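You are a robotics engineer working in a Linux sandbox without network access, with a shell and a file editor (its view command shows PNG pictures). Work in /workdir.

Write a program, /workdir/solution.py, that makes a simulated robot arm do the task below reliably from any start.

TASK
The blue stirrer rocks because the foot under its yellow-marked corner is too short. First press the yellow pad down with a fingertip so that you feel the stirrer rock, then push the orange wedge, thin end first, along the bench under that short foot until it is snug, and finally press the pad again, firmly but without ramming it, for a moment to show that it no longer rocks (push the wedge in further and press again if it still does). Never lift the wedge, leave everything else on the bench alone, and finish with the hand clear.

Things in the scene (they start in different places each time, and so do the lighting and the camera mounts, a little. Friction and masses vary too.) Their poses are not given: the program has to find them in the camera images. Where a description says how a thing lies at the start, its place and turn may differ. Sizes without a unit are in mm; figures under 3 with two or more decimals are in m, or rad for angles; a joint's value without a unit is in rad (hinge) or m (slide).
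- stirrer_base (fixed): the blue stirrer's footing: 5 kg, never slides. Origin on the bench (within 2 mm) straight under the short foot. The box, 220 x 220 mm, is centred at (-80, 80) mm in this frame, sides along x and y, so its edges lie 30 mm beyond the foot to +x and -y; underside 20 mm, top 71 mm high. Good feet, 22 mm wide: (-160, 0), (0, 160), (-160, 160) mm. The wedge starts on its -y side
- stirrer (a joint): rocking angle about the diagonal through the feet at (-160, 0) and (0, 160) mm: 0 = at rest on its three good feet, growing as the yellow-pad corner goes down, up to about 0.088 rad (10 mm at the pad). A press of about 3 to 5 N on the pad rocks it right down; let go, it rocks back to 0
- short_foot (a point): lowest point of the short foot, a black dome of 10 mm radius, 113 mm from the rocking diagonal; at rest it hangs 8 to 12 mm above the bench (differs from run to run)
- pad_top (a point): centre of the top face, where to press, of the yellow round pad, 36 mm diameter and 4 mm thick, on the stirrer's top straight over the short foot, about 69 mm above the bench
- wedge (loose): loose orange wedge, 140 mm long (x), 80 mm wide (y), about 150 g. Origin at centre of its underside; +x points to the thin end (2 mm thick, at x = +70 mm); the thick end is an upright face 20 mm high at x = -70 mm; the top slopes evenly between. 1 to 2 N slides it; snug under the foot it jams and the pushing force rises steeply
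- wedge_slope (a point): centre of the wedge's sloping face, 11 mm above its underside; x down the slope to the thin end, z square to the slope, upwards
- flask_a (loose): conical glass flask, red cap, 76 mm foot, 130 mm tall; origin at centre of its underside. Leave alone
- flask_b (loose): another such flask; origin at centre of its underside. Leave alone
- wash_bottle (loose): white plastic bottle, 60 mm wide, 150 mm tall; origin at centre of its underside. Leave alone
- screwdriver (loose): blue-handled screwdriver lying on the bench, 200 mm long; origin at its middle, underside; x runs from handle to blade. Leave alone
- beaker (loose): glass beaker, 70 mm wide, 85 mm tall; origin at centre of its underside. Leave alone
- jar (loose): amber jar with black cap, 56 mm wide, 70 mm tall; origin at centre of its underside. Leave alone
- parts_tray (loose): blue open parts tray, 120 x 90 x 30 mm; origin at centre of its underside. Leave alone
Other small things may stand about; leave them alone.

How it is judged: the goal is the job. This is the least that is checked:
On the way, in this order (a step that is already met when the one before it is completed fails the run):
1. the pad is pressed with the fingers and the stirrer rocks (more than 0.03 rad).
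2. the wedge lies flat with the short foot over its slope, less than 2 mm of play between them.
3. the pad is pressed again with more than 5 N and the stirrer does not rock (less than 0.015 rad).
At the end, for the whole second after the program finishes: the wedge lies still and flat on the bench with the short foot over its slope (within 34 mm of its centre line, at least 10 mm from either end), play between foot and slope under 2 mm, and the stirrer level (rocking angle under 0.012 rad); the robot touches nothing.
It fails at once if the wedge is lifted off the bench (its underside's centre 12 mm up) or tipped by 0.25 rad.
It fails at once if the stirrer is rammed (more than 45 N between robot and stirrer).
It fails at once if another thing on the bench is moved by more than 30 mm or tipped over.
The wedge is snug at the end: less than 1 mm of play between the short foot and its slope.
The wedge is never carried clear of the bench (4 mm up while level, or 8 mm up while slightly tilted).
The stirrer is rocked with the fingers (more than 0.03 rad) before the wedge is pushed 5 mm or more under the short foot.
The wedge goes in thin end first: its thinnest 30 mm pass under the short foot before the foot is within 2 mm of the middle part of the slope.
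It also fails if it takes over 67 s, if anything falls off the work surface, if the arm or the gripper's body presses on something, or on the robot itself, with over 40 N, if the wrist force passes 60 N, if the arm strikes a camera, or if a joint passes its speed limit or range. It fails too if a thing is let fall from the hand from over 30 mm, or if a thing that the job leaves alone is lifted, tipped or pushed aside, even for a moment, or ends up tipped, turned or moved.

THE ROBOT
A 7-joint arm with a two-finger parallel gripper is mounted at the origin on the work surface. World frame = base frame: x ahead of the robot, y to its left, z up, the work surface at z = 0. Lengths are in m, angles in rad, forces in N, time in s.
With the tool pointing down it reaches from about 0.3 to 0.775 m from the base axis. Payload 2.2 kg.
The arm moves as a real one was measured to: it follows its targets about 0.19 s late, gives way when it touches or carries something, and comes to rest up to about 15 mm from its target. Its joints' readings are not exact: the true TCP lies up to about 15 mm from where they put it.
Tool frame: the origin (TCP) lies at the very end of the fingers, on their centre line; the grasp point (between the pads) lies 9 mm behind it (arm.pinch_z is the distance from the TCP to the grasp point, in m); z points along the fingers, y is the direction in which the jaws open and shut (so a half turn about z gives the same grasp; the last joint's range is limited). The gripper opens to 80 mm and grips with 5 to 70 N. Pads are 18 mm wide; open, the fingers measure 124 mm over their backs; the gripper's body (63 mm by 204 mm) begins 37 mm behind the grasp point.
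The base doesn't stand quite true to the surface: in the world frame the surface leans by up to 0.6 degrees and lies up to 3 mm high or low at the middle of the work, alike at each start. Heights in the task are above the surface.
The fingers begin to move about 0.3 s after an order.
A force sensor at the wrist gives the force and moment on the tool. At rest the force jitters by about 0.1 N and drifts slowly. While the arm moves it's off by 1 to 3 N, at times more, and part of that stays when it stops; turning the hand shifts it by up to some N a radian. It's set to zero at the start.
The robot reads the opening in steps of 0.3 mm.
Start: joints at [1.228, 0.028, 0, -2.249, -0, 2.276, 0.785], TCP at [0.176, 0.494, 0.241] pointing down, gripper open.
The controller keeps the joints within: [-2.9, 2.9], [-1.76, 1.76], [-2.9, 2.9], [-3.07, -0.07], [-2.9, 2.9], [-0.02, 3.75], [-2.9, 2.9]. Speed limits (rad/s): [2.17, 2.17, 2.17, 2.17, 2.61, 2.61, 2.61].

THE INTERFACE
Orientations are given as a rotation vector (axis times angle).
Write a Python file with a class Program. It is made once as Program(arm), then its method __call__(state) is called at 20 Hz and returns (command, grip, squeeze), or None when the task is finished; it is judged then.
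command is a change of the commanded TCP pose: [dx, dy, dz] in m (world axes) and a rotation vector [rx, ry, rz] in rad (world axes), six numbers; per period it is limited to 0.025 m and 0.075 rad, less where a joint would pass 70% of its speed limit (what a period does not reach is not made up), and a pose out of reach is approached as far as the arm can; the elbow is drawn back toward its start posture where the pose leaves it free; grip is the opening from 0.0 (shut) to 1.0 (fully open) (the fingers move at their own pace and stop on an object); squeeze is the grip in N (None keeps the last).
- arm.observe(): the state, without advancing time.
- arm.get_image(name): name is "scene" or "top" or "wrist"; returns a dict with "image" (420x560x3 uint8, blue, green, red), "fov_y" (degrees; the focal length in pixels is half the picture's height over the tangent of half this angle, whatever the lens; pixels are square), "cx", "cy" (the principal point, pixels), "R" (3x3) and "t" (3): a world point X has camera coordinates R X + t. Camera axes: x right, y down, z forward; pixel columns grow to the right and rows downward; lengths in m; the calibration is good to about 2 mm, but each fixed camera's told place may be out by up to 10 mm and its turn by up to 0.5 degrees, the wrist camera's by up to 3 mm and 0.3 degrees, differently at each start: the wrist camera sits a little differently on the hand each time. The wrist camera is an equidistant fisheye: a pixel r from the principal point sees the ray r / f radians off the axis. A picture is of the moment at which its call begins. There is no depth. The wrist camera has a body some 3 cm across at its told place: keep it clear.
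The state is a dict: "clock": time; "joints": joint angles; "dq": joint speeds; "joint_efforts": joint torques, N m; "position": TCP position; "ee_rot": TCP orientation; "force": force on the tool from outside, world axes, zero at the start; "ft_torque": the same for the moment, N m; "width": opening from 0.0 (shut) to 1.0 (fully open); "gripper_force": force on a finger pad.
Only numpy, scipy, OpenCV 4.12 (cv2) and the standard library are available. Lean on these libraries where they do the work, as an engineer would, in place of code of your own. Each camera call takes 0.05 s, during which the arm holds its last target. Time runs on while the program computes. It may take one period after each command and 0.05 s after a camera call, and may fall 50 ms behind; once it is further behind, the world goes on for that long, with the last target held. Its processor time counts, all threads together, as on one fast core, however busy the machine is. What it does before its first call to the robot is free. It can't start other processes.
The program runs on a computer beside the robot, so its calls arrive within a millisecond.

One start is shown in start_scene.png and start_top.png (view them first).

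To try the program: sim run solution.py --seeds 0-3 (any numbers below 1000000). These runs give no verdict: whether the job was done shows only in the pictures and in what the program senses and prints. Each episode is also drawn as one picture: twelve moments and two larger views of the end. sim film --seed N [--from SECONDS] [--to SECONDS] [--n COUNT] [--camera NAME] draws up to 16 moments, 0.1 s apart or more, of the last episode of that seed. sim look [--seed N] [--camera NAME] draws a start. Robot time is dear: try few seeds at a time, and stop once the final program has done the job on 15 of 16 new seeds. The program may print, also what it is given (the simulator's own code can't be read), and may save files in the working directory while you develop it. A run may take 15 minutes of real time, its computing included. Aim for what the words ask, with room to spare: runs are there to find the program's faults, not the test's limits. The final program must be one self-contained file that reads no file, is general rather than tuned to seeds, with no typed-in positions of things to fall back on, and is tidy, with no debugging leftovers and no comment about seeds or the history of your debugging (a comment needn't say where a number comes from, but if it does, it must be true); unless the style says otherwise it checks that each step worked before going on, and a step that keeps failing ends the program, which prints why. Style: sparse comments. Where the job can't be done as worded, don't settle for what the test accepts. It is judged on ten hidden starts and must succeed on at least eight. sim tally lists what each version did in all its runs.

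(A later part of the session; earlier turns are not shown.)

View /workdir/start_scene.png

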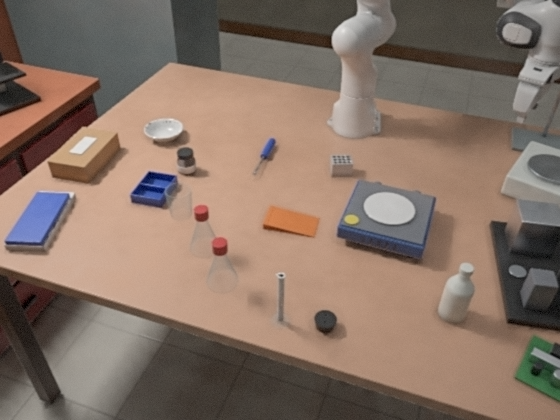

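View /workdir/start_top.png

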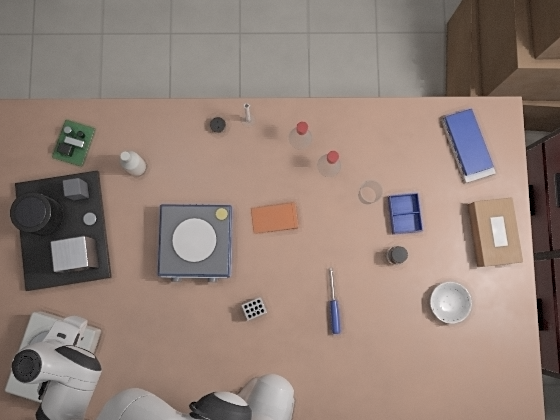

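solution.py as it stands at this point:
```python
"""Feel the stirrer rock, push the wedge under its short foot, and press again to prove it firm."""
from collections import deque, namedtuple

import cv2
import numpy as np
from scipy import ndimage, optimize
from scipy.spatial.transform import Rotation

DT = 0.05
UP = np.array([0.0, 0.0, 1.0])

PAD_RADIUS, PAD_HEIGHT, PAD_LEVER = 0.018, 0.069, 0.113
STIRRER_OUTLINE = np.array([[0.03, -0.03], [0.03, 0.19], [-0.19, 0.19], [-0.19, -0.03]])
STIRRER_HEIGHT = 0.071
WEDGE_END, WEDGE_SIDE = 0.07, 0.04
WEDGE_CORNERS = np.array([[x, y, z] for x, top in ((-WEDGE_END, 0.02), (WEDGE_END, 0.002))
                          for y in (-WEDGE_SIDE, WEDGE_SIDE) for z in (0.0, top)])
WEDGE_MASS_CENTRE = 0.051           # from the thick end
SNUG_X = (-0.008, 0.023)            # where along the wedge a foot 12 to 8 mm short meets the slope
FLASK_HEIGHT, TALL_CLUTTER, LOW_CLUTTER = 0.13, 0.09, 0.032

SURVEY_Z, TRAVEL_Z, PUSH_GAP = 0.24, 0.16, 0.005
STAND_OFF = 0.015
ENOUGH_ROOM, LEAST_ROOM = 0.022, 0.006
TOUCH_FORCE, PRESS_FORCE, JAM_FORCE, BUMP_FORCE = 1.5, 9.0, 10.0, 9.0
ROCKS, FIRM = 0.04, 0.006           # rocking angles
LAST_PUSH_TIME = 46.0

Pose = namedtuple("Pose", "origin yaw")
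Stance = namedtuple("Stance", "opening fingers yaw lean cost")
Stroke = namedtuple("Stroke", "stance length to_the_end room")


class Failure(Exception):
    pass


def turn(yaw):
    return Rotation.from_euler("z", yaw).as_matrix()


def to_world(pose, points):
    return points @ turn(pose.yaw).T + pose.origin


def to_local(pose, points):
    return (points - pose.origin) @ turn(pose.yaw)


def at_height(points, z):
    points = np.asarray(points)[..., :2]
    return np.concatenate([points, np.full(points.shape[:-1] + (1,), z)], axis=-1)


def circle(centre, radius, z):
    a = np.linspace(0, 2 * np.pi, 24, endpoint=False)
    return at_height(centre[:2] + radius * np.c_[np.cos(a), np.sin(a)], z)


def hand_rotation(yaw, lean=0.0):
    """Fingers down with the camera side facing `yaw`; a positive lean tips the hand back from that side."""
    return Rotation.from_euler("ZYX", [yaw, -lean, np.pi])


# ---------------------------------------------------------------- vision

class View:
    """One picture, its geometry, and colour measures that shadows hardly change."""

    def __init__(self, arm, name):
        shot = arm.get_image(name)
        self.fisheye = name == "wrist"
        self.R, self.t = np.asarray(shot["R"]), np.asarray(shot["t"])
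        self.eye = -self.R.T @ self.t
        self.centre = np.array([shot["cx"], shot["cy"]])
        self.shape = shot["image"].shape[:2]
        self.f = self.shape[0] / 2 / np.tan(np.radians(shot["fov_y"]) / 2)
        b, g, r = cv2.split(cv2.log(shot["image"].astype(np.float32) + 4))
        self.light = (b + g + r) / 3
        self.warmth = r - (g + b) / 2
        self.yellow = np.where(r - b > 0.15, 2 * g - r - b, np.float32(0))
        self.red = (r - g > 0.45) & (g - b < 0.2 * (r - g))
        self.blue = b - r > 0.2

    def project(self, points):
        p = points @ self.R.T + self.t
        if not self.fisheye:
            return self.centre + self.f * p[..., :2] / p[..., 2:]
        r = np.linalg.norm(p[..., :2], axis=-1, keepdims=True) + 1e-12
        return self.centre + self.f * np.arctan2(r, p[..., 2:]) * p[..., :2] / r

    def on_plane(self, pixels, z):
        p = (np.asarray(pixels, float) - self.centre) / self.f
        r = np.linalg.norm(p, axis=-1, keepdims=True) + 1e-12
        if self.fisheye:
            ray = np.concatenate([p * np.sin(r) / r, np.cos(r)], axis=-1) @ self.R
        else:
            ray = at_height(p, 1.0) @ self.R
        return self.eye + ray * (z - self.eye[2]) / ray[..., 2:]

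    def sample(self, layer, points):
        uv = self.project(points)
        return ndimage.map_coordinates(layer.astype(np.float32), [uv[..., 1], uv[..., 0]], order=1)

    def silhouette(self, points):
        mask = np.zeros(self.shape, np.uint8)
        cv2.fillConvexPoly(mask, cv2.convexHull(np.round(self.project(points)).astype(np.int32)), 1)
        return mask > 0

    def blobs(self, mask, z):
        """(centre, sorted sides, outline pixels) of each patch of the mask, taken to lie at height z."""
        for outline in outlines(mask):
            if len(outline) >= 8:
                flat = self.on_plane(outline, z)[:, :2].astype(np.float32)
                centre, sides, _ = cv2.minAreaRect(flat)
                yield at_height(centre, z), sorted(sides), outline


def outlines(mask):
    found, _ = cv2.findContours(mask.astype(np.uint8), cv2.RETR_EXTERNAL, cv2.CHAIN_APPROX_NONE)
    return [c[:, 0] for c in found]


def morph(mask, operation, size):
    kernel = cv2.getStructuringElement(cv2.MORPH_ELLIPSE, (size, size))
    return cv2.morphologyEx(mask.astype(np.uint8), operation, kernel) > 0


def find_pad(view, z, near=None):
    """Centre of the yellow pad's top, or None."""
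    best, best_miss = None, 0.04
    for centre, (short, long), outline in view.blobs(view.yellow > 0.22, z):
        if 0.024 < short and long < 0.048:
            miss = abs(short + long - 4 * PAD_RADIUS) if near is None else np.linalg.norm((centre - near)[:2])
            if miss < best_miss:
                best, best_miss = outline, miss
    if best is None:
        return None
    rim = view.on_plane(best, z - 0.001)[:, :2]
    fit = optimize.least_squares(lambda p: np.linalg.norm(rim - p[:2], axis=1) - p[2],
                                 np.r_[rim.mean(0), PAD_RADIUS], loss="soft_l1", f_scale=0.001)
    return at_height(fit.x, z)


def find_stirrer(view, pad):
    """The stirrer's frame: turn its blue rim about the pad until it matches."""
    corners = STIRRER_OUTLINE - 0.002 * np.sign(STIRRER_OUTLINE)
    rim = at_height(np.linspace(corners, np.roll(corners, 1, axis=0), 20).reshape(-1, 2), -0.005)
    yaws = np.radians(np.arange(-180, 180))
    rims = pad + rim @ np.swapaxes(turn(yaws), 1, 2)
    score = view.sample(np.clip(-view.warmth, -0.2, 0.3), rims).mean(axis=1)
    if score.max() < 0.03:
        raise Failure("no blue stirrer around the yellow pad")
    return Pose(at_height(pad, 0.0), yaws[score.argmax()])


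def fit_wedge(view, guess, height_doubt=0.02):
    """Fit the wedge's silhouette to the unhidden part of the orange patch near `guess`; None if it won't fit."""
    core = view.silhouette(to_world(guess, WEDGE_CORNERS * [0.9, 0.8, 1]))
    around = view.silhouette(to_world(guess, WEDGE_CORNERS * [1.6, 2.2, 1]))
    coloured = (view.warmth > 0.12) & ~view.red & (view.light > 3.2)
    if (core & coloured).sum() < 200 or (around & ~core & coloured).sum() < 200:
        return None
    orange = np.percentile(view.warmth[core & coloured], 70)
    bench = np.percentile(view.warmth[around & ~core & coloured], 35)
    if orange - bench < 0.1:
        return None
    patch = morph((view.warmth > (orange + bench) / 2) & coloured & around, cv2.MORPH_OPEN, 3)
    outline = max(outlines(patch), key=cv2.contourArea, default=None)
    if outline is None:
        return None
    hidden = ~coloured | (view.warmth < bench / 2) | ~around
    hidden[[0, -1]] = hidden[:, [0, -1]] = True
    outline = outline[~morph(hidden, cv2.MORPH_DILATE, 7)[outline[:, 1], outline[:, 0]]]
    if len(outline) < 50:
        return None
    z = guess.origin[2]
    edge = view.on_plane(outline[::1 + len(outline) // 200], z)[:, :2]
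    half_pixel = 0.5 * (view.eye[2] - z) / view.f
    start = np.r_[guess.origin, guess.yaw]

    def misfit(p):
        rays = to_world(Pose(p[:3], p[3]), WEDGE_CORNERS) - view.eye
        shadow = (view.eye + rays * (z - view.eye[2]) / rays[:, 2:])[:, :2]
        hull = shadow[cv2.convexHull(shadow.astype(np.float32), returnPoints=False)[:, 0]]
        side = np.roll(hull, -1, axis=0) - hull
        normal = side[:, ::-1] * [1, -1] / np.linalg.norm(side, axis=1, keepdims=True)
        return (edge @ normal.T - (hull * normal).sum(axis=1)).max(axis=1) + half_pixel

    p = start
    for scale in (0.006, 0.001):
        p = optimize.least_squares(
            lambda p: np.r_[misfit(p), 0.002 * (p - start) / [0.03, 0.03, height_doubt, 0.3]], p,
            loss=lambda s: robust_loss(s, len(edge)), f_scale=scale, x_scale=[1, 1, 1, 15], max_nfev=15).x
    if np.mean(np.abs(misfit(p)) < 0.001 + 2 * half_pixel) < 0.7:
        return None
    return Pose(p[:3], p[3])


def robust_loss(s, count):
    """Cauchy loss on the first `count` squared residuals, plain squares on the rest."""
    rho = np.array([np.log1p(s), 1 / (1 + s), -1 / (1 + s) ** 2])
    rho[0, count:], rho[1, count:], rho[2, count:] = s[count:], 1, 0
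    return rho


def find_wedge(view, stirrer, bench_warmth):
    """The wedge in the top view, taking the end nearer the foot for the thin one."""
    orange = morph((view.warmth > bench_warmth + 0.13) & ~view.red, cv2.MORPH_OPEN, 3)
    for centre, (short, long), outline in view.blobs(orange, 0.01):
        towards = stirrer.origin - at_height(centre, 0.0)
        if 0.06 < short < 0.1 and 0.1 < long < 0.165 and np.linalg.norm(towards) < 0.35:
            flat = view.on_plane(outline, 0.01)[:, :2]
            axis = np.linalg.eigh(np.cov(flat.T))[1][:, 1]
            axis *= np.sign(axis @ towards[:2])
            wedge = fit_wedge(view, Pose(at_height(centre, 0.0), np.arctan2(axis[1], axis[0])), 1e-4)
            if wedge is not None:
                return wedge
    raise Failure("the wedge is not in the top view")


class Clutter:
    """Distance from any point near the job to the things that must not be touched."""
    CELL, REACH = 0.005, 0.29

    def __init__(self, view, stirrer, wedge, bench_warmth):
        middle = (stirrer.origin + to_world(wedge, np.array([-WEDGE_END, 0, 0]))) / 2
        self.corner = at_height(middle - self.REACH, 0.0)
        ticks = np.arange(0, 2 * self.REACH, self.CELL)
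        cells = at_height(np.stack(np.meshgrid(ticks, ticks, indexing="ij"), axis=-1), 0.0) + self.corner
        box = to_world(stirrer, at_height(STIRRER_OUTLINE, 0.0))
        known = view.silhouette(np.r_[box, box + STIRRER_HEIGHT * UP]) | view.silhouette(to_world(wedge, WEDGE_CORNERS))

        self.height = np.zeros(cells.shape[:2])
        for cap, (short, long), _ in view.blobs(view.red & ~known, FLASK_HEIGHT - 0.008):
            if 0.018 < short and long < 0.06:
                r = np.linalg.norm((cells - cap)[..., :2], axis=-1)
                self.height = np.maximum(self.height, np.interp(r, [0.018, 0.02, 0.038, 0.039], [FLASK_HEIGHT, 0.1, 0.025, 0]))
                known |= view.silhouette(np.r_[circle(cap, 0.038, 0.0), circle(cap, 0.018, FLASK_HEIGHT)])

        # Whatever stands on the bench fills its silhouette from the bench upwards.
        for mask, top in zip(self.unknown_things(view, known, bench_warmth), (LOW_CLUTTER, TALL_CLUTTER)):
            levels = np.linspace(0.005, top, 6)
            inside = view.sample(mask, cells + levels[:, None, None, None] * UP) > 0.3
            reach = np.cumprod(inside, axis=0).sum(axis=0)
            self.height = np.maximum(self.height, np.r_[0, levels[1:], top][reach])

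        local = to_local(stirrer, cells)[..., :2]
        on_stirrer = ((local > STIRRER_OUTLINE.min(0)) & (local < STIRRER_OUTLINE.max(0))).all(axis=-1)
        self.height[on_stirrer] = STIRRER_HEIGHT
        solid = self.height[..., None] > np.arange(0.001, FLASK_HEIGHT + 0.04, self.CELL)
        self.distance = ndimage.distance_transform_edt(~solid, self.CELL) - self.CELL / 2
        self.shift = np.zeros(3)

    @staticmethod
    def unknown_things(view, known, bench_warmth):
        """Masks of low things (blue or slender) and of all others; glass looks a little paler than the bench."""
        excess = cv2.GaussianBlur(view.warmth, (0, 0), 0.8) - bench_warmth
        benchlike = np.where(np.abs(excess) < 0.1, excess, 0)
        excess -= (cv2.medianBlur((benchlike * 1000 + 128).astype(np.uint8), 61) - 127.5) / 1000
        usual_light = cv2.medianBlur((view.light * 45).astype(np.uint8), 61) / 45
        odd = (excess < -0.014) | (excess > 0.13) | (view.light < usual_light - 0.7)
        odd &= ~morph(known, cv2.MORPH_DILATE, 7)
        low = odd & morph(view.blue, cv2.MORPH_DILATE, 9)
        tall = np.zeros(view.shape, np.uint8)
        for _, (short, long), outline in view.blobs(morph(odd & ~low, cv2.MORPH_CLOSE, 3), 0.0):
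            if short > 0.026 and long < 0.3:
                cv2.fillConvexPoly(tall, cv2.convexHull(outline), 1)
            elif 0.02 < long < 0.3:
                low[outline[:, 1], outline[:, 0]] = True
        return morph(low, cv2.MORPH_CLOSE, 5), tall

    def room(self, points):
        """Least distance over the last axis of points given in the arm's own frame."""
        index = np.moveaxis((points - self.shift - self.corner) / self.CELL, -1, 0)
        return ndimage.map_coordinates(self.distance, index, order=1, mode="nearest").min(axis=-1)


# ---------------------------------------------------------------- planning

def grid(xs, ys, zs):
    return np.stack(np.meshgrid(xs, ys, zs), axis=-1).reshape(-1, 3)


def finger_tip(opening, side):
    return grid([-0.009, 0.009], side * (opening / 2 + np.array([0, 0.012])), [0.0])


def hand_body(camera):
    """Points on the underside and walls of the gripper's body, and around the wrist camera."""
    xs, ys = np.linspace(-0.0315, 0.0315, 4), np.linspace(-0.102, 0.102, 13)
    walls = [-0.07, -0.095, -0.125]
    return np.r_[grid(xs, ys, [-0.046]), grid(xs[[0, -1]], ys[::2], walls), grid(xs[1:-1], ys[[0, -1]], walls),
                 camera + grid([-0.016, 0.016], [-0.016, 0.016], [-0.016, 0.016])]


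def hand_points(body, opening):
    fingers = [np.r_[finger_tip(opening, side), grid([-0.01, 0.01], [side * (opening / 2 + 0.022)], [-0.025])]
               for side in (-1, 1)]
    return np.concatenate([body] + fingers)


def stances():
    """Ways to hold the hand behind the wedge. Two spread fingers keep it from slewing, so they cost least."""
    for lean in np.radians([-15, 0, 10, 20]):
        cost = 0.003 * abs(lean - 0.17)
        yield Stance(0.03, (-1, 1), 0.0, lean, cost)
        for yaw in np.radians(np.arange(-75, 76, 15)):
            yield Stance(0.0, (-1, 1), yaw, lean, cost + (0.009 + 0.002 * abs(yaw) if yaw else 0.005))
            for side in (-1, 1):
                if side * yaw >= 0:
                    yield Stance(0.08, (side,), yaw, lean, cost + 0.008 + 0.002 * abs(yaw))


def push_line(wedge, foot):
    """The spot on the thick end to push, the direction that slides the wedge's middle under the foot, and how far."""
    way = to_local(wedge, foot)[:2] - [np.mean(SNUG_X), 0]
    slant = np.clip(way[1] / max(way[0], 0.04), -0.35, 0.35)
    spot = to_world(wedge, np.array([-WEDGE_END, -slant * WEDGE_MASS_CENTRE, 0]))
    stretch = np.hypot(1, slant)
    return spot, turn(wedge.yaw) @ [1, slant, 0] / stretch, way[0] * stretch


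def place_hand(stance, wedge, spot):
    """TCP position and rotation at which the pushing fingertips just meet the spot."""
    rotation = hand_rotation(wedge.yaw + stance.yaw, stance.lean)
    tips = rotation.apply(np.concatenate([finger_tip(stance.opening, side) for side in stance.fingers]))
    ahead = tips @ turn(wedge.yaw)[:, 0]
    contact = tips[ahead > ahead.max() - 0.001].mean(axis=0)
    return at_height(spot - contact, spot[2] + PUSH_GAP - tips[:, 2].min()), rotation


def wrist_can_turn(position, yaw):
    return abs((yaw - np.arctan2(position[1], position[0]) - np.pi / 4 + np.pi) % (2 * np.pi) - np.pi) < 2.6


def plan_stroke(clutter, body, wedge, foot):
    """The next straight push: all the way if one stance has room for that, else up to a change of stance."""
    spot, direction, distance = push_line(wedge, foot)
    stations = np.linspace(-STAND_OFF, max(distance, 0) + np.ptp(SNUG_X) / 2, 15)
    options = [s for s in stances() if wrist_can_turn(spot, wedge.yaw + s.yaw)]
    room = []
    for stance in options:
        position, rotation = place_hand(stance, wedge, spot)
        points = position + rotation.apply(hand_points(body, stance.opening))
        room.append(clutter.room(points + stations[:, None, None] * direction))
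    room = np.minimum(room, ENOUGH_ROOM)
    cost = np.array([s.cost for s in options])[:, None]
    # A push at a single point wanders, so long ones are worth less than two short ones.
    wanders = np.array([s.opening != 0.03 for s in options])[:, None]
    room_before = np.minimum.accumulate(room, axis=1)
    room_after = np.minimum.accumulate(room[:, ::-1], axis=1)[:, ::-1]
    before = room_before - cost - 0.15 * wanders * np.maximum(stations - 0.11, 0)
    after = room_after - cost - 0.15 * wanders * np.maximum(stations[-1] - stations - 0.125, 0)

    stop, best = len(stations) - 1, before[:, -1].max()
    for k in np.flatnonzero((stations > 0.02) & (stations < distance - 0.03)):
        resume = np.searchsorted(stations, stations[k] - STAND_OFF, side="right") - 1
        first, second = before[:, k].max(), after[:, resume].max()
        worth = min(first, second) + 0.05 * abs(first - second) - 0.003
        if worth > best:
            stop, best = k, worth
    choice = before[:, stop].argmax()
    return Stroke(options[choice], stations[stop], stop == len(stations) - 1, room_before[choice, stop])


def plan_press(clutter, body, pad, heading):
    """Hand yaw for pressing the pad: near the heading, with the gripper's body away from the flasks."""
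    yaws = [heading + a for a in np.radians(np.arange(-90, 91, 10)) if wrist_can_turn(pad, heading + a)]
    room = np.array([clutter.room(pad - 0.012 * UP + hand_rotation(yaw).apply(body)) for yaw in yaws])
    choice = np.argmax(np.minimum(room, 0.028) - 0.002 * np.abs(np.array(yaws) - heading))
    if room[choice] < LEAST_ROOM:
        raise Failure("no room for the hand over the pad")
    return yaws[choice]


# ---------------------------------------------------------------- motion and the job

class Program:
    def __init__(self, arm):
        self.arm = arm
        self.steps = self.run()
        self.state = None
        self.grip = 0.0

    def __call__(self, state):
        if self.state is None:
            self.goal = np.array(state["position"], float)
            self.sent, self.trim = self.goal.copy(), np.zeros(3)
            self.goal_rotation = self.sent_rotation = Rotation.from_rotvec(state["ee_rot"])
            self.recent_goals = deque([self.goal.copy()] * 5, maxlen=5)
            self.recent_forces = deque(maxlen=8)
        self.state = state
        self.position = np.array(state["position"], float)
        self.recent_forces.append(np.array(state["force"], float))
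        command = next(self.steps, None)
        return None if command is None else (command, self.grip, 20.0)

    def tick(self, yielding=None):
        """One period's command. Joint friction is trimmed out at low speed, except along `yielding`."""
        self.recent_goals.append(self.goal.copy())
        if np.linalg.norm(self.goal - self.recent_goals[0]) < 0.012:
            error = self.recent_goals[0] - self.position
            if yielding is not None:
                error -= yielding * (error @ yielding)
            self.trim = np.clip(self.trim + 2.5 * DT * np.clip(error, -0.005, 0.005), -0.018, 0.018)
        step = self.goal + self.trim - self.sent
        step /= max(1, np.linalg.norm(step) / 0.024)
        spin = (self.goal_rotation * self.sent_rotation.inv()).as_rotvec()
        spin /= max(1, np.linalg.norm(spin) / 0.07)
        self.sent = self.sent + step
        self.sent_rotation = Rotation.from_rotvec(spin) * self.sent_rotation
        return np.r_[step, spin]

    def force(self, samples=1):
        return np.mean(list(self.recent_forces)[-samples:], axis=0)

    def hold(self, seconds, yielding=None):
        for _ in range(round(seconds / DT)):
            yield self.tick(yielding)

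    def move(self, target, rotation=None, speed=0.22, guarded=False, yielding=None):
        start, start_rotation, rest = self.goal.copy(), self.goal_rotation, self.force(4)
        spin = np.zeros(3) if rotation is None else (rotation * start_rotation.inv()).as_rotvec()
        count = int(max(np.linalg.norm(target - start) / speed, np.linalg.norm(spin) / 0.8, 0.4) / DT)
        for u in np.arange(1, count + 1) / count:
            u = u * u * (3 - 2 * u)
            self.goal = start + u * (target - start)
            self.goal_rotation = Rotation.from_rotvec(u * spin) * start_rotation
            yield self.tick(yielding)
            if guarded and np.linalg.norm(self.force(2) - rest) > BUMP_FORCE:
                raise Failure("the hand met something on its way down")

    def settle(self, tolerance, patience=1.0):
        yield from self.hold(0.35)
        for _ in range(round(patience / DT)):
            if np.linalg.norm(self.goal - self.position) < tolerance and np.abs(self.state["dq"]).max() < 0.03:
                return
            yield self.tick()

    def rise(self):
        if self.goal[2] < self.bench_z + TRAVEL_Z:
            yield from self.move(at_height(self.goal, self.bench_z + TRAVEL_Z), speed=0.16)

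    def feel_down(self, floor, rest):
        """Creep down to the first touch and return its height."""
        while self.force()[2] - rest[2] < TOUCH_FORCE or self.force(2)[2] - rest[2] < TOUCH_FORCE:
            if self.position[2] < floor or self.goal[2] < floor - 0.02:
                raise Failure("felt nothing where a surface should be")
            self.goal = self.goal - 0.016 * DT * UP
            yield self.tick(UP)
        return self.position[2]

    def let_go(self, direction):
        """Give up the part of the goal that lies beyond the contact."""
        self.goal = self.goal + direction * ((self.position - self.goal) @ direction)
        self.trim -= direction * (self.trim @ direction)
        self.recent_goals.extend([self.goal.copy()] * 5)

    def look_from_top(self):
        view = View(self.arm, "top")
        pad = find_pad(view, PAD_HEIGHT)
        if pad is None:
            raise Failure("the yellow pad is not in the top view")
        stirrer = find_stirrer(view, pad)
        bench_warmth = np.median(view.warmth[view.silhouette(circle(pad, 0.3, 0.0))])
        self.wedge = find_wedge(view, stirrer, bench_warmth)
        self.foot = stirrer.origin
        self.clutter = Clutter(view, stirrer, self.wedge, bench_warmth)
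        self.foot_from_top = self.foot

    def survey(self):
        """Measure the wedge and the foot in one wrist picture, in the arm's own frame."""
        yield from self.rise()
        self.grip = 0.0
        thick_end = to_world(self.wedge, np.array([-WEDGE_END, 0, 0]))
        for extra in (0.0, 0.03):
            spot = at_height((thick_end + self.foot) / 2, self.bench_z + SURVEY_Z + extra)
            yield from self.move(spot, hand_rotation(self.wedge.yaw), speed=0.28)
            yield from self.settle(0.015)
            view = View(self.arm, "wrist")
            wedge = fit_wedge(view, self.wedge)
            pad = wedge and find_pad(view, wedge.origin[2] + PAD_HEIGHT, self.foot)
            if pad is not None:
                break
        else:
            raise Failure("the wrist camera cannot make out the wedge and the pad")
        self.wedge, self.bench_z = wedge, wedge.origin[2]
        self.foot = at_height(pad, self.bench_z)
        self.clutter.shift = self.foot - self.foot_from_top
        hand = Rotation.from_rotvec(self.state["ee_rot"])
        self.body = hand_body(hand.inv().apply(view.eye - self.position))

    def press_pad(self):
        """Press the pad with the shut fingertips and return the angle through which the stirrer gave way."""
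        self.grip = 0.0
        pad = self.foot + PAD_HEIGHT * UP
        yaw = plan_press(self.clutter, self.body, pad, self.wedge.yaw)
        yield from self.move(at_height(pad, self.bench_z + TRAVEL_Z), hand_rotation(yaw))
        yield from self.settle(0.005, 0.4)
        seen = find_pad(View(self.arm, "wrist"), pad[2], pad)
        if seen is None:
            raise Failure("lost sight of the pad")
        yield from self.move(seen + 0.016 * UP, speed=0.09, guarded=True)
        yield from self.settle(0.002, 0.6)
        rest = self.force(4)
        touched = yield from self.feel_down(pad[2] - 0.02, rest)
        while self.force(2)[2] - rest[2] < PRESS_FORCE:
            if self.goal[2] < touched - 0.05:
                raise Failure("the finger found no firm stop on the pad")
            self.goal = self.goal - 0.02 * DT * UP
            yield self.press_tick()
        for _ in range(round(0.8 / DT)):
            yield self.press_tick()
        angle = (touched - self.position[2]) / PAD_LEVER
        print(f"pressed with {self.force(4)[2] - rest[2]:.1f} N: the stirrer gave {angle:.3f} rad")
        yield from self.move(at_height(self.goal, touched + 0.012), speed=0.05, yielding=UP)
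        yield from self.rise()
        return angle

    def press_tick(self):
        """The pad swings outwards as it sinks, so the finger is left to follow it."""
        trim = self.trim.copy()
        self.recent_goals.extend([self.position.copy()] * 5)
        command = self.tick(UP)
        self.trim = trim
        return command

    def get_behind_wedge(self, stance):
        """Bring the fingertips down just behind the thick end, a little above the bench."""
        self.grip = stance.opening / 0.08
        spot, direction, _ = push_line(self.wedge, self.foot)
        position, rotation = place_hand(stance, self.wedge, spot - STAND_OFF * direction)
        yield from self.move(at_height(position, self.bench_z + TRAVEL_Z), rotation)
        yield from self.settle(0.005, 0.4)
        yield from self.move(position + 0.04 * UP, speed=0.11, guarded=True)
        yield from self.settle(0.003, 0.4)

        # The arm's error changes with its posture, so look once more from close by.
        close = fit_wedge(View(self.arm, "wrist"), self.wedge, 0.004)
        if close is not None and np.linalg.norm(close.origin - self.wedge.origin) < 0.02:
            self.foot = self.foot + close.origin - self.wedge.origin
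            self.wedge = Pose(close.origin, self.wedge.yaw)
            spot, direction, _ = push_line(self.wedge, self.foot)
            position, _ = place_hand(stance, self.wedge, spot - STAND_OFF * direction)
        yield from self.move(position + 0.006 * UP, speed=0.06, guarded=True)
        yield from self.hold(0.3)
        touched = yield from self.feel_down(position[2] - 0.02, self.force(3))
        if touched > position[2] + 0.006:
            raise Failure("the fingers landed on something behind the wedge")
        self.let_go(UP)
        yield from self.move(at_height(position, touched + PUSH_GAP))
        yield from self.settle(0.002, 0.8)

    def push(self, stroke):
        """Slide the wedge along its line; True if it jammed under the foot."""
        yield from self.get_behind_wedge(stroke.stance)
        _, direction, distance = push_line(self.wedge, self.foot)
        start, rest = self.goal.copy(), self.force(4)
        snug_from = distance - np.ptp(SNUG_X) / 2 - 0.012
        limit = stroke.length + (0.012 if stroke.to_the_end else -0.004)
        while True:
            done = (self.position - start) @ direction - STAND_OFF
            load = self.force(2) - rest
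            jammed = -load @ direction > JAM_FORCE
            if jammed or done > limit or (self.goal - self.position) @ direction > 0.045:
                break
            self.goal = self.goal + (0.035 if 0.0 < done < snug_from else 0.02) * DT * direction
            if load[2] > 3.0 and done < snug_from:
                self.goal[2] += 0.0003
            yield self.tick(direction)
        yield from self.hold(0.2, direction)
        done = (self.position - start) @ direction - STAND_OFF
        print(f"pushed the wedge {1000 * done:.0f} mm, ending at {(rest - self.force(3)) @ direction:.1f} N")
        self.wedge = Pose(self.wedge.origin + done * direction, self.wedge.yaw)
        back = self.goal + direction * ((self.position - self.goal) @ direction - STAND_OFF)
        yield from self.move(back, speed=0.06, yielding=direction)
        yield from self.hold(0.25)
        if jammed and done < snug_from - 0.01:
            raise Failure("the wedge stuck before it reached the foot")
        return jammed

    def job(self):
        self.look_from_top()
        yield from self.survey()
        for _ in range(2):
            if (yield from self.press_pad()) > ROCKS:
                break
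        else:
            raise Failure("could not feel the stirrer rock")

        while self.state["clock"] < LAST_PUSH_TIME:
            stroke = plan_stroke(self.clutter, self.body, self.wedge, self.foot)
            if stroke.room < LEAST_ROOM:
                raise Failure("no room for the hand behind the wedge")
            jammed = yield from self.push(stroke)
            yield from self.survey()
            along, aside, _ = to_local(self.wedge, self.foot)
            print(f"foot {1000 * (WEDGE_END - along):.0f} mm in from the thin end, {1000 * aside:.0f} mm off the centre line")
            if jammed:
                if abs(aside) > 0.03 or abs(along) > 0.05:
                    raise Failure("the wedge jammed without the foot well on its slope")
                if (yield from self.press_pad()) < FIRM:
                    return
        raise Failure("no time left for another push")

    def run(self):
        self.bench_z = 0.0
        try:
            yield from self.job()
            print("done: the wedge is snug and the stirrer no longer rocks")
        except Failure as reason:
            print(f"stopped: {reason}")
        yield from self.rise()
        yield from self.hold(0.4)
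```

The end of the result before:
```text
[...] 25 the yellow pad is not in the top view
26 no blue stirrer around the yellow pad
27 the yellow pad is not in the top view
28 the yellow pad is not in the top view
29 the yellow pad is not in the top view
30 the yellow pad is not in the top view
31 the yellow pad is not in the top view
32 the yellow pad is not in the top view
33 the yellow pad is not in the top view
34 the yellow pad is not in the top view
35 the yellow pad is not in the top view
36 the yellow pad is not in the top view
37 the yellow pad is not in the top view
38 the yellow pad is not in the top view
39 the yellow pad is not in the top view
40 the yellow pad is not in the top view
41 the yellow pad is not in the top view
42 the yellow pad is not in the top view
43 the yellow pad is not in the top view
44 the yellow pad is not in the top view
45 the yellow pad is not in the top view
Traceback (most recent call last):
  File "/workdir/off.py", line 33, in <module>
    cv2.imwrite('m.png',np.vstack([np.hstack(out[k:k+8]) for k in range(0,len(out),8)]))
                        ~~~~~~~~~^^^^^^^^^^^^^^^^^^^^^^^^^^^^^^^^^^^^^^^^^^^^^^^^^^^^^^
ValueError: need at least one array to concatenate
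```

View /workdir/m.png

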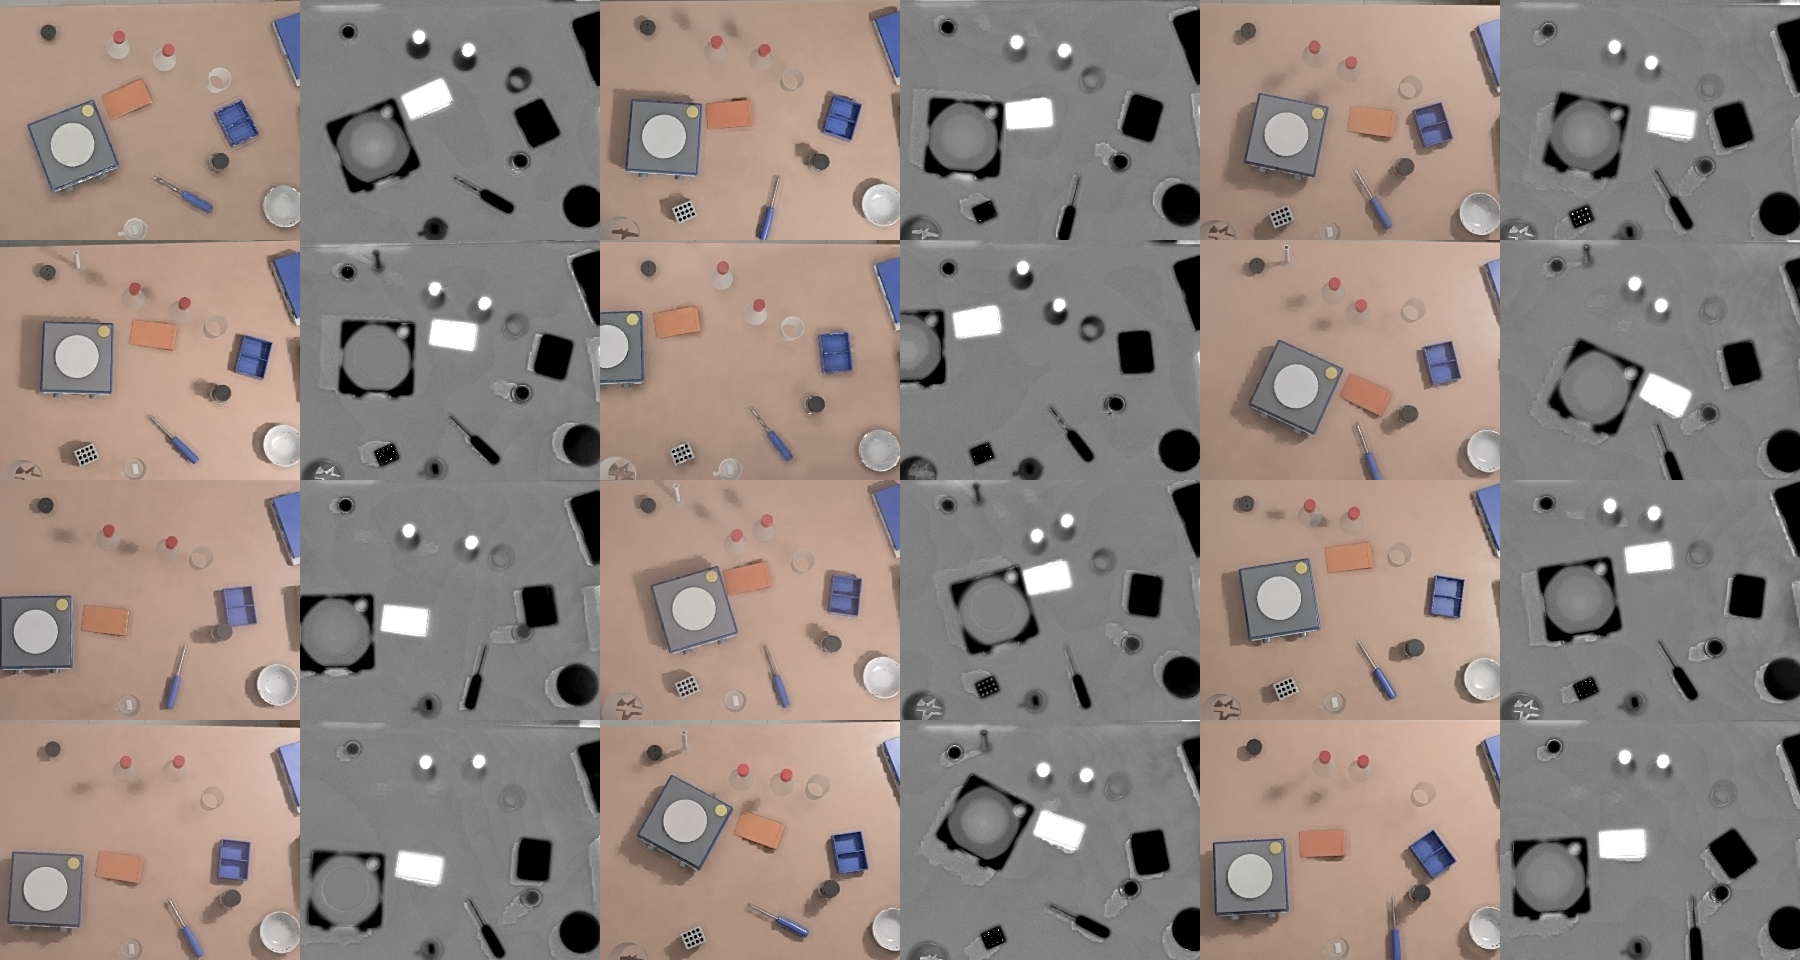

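```bash
cd /workdir; cat > t.py <<'E'
import pickle,glob,sys,time,numpy as np,cv2
import solution as S
np.set_printoptions(precision=2,suppress=True,linewidth=220)
log,shots=pickle.load(open(sorted(glob.glob('d/p0_*'))[-1],'rb'))
def f(s): return f'pics/look_{s+1 if s<6 else s+3}.png'
class A:
    def __init__(s,im): s.im=im
    def get_image(s,n): return s.im
im=dict(shots[0][1]); im['image']=cv2.imread(f(0))
v=S.View(A(im),'top')
print(v.yellow[184:200,260:278]); print(v.warmth[192,262:305]); print(im['image'][192,262:300].T)
print(im['image'][136,283:297].T, im['image'][207,320])
for s in range(0,46,3):
    im['image']=cv2.imread(f(s)); v=S.View(A(im),'top'); print(s,cv2.blur(v.yellow,(3,3))[150:260,170:320].max(),np.median(v.yellow[150:260,170:320]),v.red.sum(), np.median(v.warmth[150:300,300:400]),np.percentile(v.warmth[170:260,220:360],96))
v=S.View(A(shots[3][1]),'wrist'); print(v.yellow[85,265:320],v.warmth[210,150:290:4],v.light[300,240:340:4],v.warmth[300,240:340:4],v.red.sum())
E
python3 t.py
```

```text
[[0.   0.   0.   0.   0.   0.   0.   0.   0.   0.   0.   0.   0.   0.   0.   0.   0.   0.  ]
 [0.   0.   0.   0.   0.   0.   0.   0.   0.   0.   0.   0.   0.   0.   0.   0.   0.   0.  ]
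 [0.   0.   0.   0.   0.16 0.14 0.15 0.14 0.14 0.13 0.13 0.   0.   0.   0.   0.   0.   0.  ]
 [0.   0.   0.   0.14 0.16 0.17 0.19 0.2  0.2  0.18 0.15 0.11 0.11 0.   0.   0.   0.   0.  ]
 [0.   0.   0.15 0.15 0.18 0.23 0.26 0.27 0.26 0.24 0.21 0.18 0.14 0.   0.   0.   0.   0.  ]
 [0.   0.13 0.17 0.17 0.22 0.27 0.3  0.31 0.3  0.28 0.25 0.22 0.16 0.13 0.   0.   0.   0.  ]
 [0.   0.13 0.16 0.19 0.24 0.3  0.3  0.32 0.32 0.31 0.28 0.25 0.19 0.14 0.   0.   0.   0.  ]
 [0.   0.14 0.17 0.2  0.26 0.29 0.32 0.32 0.32 0.32 0.29 0.26 0.2  0.13 0.   0.   0.   0.  ]
 [0.   0.14 0.17 0.2  0.26 0.29 0.3  0.32 0.32 0.31 0.3  0.26 0.19 0.13 0.   0.   0.   0.  ]
 [0.   0.13 0.16 0.18 0.24 0.28 0.31 0.32 0.31 0.3  0.28 0.24 0.18 0.12 0.   0.   0.   0.  ]
 [0.   0.   0.2  0.17 0.21 0.25 0.28 0.29 0.28 0.27 0.26 0.2  0.15 0.12 0.   0.   0.   0.  ]
 [0.   0.   0.14 0.17 0.17 0.2  0.23 0.24 0.24 0.24 0.21 0.15 0.12 0.   0.   0.   0.   0.  ]
 [0.   0.   0.   0.16 0.17 0.16 0.17 0.18 0.19 0.18 0.15 0.14 0.11 0.   0.   0.   0.   0.  ]
 [0.   0.   0.   0.   0.14 0.19 0.19 0.16 0.16 0.17 0.17 0.   0.   0.   0.   0.   0.   0.  ]
 [0.   0.   0.   0.   0.   0.   0.   0.12 0.13 0.   0.   0.   0.   0.   0.   0.   0.   0.  ]
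 [0.   0.   0.   0.   0.   0.   0.   0.   0.   0.   0.   0.   0.   0.   0.   0.   0.   0.  ]]
[ 0.14  0.16  0.21  0.23  0.24  0.25  0.25  0.24  0.23  0.2   0.16  0.1   0.08 -0.01 -0.06 -0.02  0.03  0.1   0.16  0.2   0.22  0.22  0.23  0.23  0.23  0.23  0.23  0.23  0.23  0.23  0.24  0.23  0.24  0.23  0.24  0.24
  0.26  0.3   0.36  0.41  0.43  0.46  0.47]
[[129 145 133 128 127 123 124 125 128 138 151 163  92 132  90 143 141 144 136 134 134 133 131 137 138 139 139 138 141 138 141 141 141 140 140 140 137 128]
 [159 186 183 183 184 182 183 183 184 189 192 190 104 130  79 131 132 142 141 145 148 148 147 152 154 155 156 155 157 155 158 158 158 157 157 157 155 148]
 [165 194 193 194 195 193 194 194 195 198 200 194 106 130  79 134 141 158 163 171 176 176 176 182 184 185 186 186 188 186 190 189 190 188 189 190 190 187]]
[[125  92  84  82  86  84  85  86  87  87  87  87  99 147]
 [135 100  90  86  88  85  85  87  88  88  89  90 106 156]
 [174 150 154 161 173 175 177 179 180 178 175 168 171 208]] [103 133 193]
0 0.3195003 -0.05976534 1089 0.22784996 0.48364735
3 0.2329616 -0.05360222 931 0.22010851 0.45939684
6 0.26064205 -0.058655262 394 0.21829367 0.4346212
9 0.23253557 -0.06150341 1037 0.2330823 0.5022898
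12 0.32491097 -0.062015057 1056 0.223773 0.48537302
15 0.2945983 -0.056010723 474 0.22141504 0.47962046
18 0.3161519 -0.050993443 709 0.21847773 0.49236012
21 0.19793612 -0.06121254 1353 0.2104783 0.450202
24 0.26869997 -0.07209182 826 0.22825766 0.46719313
27 0.31052297 -0.06510687 1048 0.22899008 0.5071106
30 0.29388672 -0.068814754 932 0.23400259 0.48053074
33 0.31816232 -0.06174612 939 0.21579313 0.5067272
36 0.28410277 -0.07602978 824 0.21892786 0.4472351
39 0.22807476 -0.06992102 1957 0.22842646 0.5096946
42 0.20084783 -0.07347727 270 0.23137808 0.4840436
45 0.24001996 -0.06423998 770 0.23076487 0.48928928
[0.   0.   0.   0.   0.1  0.12 0.15 0.21 0.24 0.27 0.29 0.3  0.29 0.3  0.3  0.29 0.29 0.28 0.29 0.29 0.29 0.27 0.28 0.28 0.28 0.29 0.29 0.28 0.29 0.29 0.29 0.29 0.29 0.28 0.27 0.27 0.29 0.28 0.27 0.29 0.28 0.28 0.28
 0.27 0.27 0.26 0.25 0.23 0.19 0.14 0.15 0.06 0.   0.   0.  ] [0.27 0.26 0.26 0.25 0.27 0.51 0.49 0.56 0.57 0.57 0.56 0.55 0.56 0.58 0.56 0.57 0.55 0.57 0.57 0.57 0.56 0.55 0.55 0.53 0.55 0.54 0.56 0.44 0.31 0.27 0.27 0.26 0.27 0.25 0.27] [4.94 4.75 4.38 4.37 4.34 4.12 3.64 3.62 3.62 3.63 3.6  3.65 3.68 3.68 3.65 3.69 3.62 3.55 3.48 3.61 3.62 4.38 4.35 4.36 4.34] [0.23 0.19 0.14 0.11 0.12 0.14 0.18 0.17 0.17 0.15 0.17 0.16 0.16 0.16 0.16 0.17 0.18 0.17 0.19 0.16 0.18 0.1  0.12 0.14 0.22] 3424
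```

```bash
cd /workdir; python3 - <<'E'
s=open('solution.py').read()
s=s.replace("np.where(r - b > 0.15, 2 * g - r - b, np.float32(0))","(r - b > 0.08) & (2 * g - r - b > 0.1)")
s=s.replace("view.yellow > 0.22","view.yellow")
s=s.replace("(r - g > 0.45) & (g - b < 0.2 * (r - g))","(r - g > 0.36) & (g - b < 0.25 * (r - g))")
s=s.replace("b - r > 0.2","b - r > 0.12")
s=s.replace("if score.max() < 0.03:","if score.max() < -0.07:")
s=s.replace("0.024 < short and long < 0.048","0.022 < short and long < 0.05")
s=s.replace("(view.warmth < bench / 2)","(view.warmth < 0.75 * bench)")
s=s.replace("bench_warmth + 0.13","bench_warmth + 0.11")
open('solution.py','w').write(s)
E
OMP_NUM_THREADS=1 python3 off.py
```

View /workdir/m.png

```text
0 0.20 0.09 [160.  26.] r0.63 press0  | op30 (-1, 1) y0 l0 len38 room22 | op30 (-1, 1) y0 l20 len133 room19
1 0.11 0.05 [129.  -2.] r0.68 press0  | op30 (-1, 1) y0 l-15 len50 room18 | op30 (-1, 1) y0 l20 len87 room22
2 0.11 0.04 [143.  14.] r0.63 press20  | op80 (1,) y0 l10 len57 room22 | op80 (1,) y0 l20 len96 room22
3 0.15 0.08 [117.  -2.] r0.65 press0  | op80 (1,) y15 l0 len35 room22 | op80 (1,) y0 l20 len90 room22
4 the wedge is not in the top view
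5 0.10 0.04 [114.  -4.] r0.61 press0  | op30 (-1, 1) y0 l10 len24 room22 | op30 (-1, 1) y0 l20 len98 room22
6 0.13 0.07 [171.   8.] r0.63 press0  | op30 (-1, 1) y0 l10 len180 room-3
7 0.15 0.04 [129.  25.] r0.65 press0  | op80 (1,) y30 l0 len63 room22 | op30 (-1, 1) y0 l20 len78 room14
8 0.10 0.04 [160.  -7.] r0.67 press20  | op80 (1,) y0 l10 len77 room22 | op80 (1,) y0 l20 len92 room21
9 0.13 0.07 [154.  26.] r0.69 press0  | op30 (-1, 1) y0 l10 len165 room-3
10 0.11 0.07 [138. -20.] r0.56 press0  | op80 (-1,) y-15 l10 len31 room22 | op30 (-1, 1) y0 l20 len116 room16
11 0.15 0.07 [119.  27.] r0.60 press0  | op30 (-1, 1) y0 l0 len27 room22 | op30 (-1, 1) y0 l20 len104 room22
12 0.14 0.06 [131. -14.] r0.69 press0  | op30 (-1, 1) y0 l-15 len52 room22 | op30 (-1, 1) y0 l20 len89 room22
13 0.12 0.05 [115.  30.] r0.60 press0  | op30 (-1, 1) y0 l20 len128 room21
14 0.12 0.06 [150.   8.] r0.64 press0  | op80 (1,) y0 l10 len109 room22 | op30 (-1, 1) y0 l20 len50 room15
15 no blue stirrer around the yellow pad
16 0.14 0.06 [148. -28.] r0.67 press0  | op80 (1,) y15 l-15 len60 room22 | op80 (1,) y15 l20 len100 room18
17 0.13 0.06 [124.  -5.] r0.50 press0  | op30 (-1, 1) y0 l10 len132 room-3
18 0.13 0.07 [169.   6.] r0.63 press0  | op80 (1,) y0 l10 len109 room22 | op30 (-1, 1) y0 l20 len69 room22
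19 0.13 0.07 [127.  14.] r0.58 press0  | op30 (-1, 1) y0 l20 len39 room16 | op80 (1,) y0 l20 len97 room22
20 0.14 0.07 [132. -24.] r0.49 press0  | op30 (-1, 1) y0 l20 len143 room12
21 0.15 0.07 [148.  30.] r0.57 press0  | op30 (-1, 1) y0 l20 len159 room22
22 0.14 0.07 [140.  30.] r0.73 press0  | op30 (-1, 1) y0 l-15 len57 room21 | op30 (-1, 1) y0 l20 len95 room17
23 0.14 0.07 [147.  25.] r0.68 press0  | op80 (1,) y0 l10 len109 room22 | op30 (-1, 1) y0 l20 len49 room22
24 0.14 0.07 [144.   5.] r0.63 press0  | op30 (-1, 1) y0 l20 len152 room13
25 no blue stirrer around the yellow pad
26 0.14 0.07 [158.   7.] r0.61 press0  | op30 (-1, 1) y0 l10 len167 room13
27 0.15 0.07 [163.  22.] r0.60 press0  | op30 (-1, 1) y0 l0 len93 room22 | op30 (-1, 1) y0 l20 len81 room22
28 0.14 0.07 [116. -10.] r0.59 press20  | op80 (1,) y15 l20 len125 room16
29 0.15 0.06 [120. -28.] r0.57 press0  | op30 (-1, 1) y0 l20 len132 room22
30 0.15 0.06 [158.  23.] r0.60 press0  | op30 (-1, 1) y0 l20 len169 room19
31 0.14 0.06 [149. -24.] r0.68 press0  | op0 (-1, 1) y-60 l0 len72 room19 | op80 (1,) y0 l10 len87 room16
32 0.15 0.07 [153.  28.] r0.75 press0  | op30 (-1, 1) y0 l10 len164 room-3
33 0.15 0.08 [147.  -7.] r0.58 press0  | op30 (-1, 1) y0 l20 len156 room21
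34 no blue stirrer around the yellow pad
35 0.15 0.08 [121. -29.] r0.68 press0  | op30 (-1, 1) y0 l0 len38 room17 | op80 (1,) y15 l20 len95 room16
36 0.17 0.09 [150.   1.] r0.64 press0  | op80 (-1,) y-75 l10 len96 room22 | op80 (1,) y15 l10 len62 room12
37 the wedge is not in the top view
38 0.15 0.07 [165. -25.] r0.61 press0  | op80 (1,) y0 l10 len80 room22 | op80 (1,) y0 l20 len95 room22
39 0.18 0.09 [142.  19.] r0.66 press0  | op0 (-1, 1) y45 l-15 len80 room18 | op80 (1,) y0 l20 len71 room22
40 0.16 0.07 [152.  26.] r0.52 press0  | op30 (-1, 1) y0 l20 len163 room22
41 0.14 0.07 [162.  -9.] r0.64 press0  | op30 (-1, 1) y0 l20 len171 room22
42 0.17 0.07 [115.  31.] r0.75 press0  | op30 (-1, 1) y0 l20 len128 room14
43 0.12 0.04 [147. -16.] r0.69 press10  | op0 (-1, 1) y-75 l10 len71 room22 | op80 (1,) y0 l20 len86 room22
44 0.13 0.08 [120.  24.] r0.61 press0  | op30 (-1, 1) y0 l20 len131 room22
45 0.16 0.08 [143.  18.] r0.58 press0  | op30 (-1, 1) y0 l10 len153 room15
```

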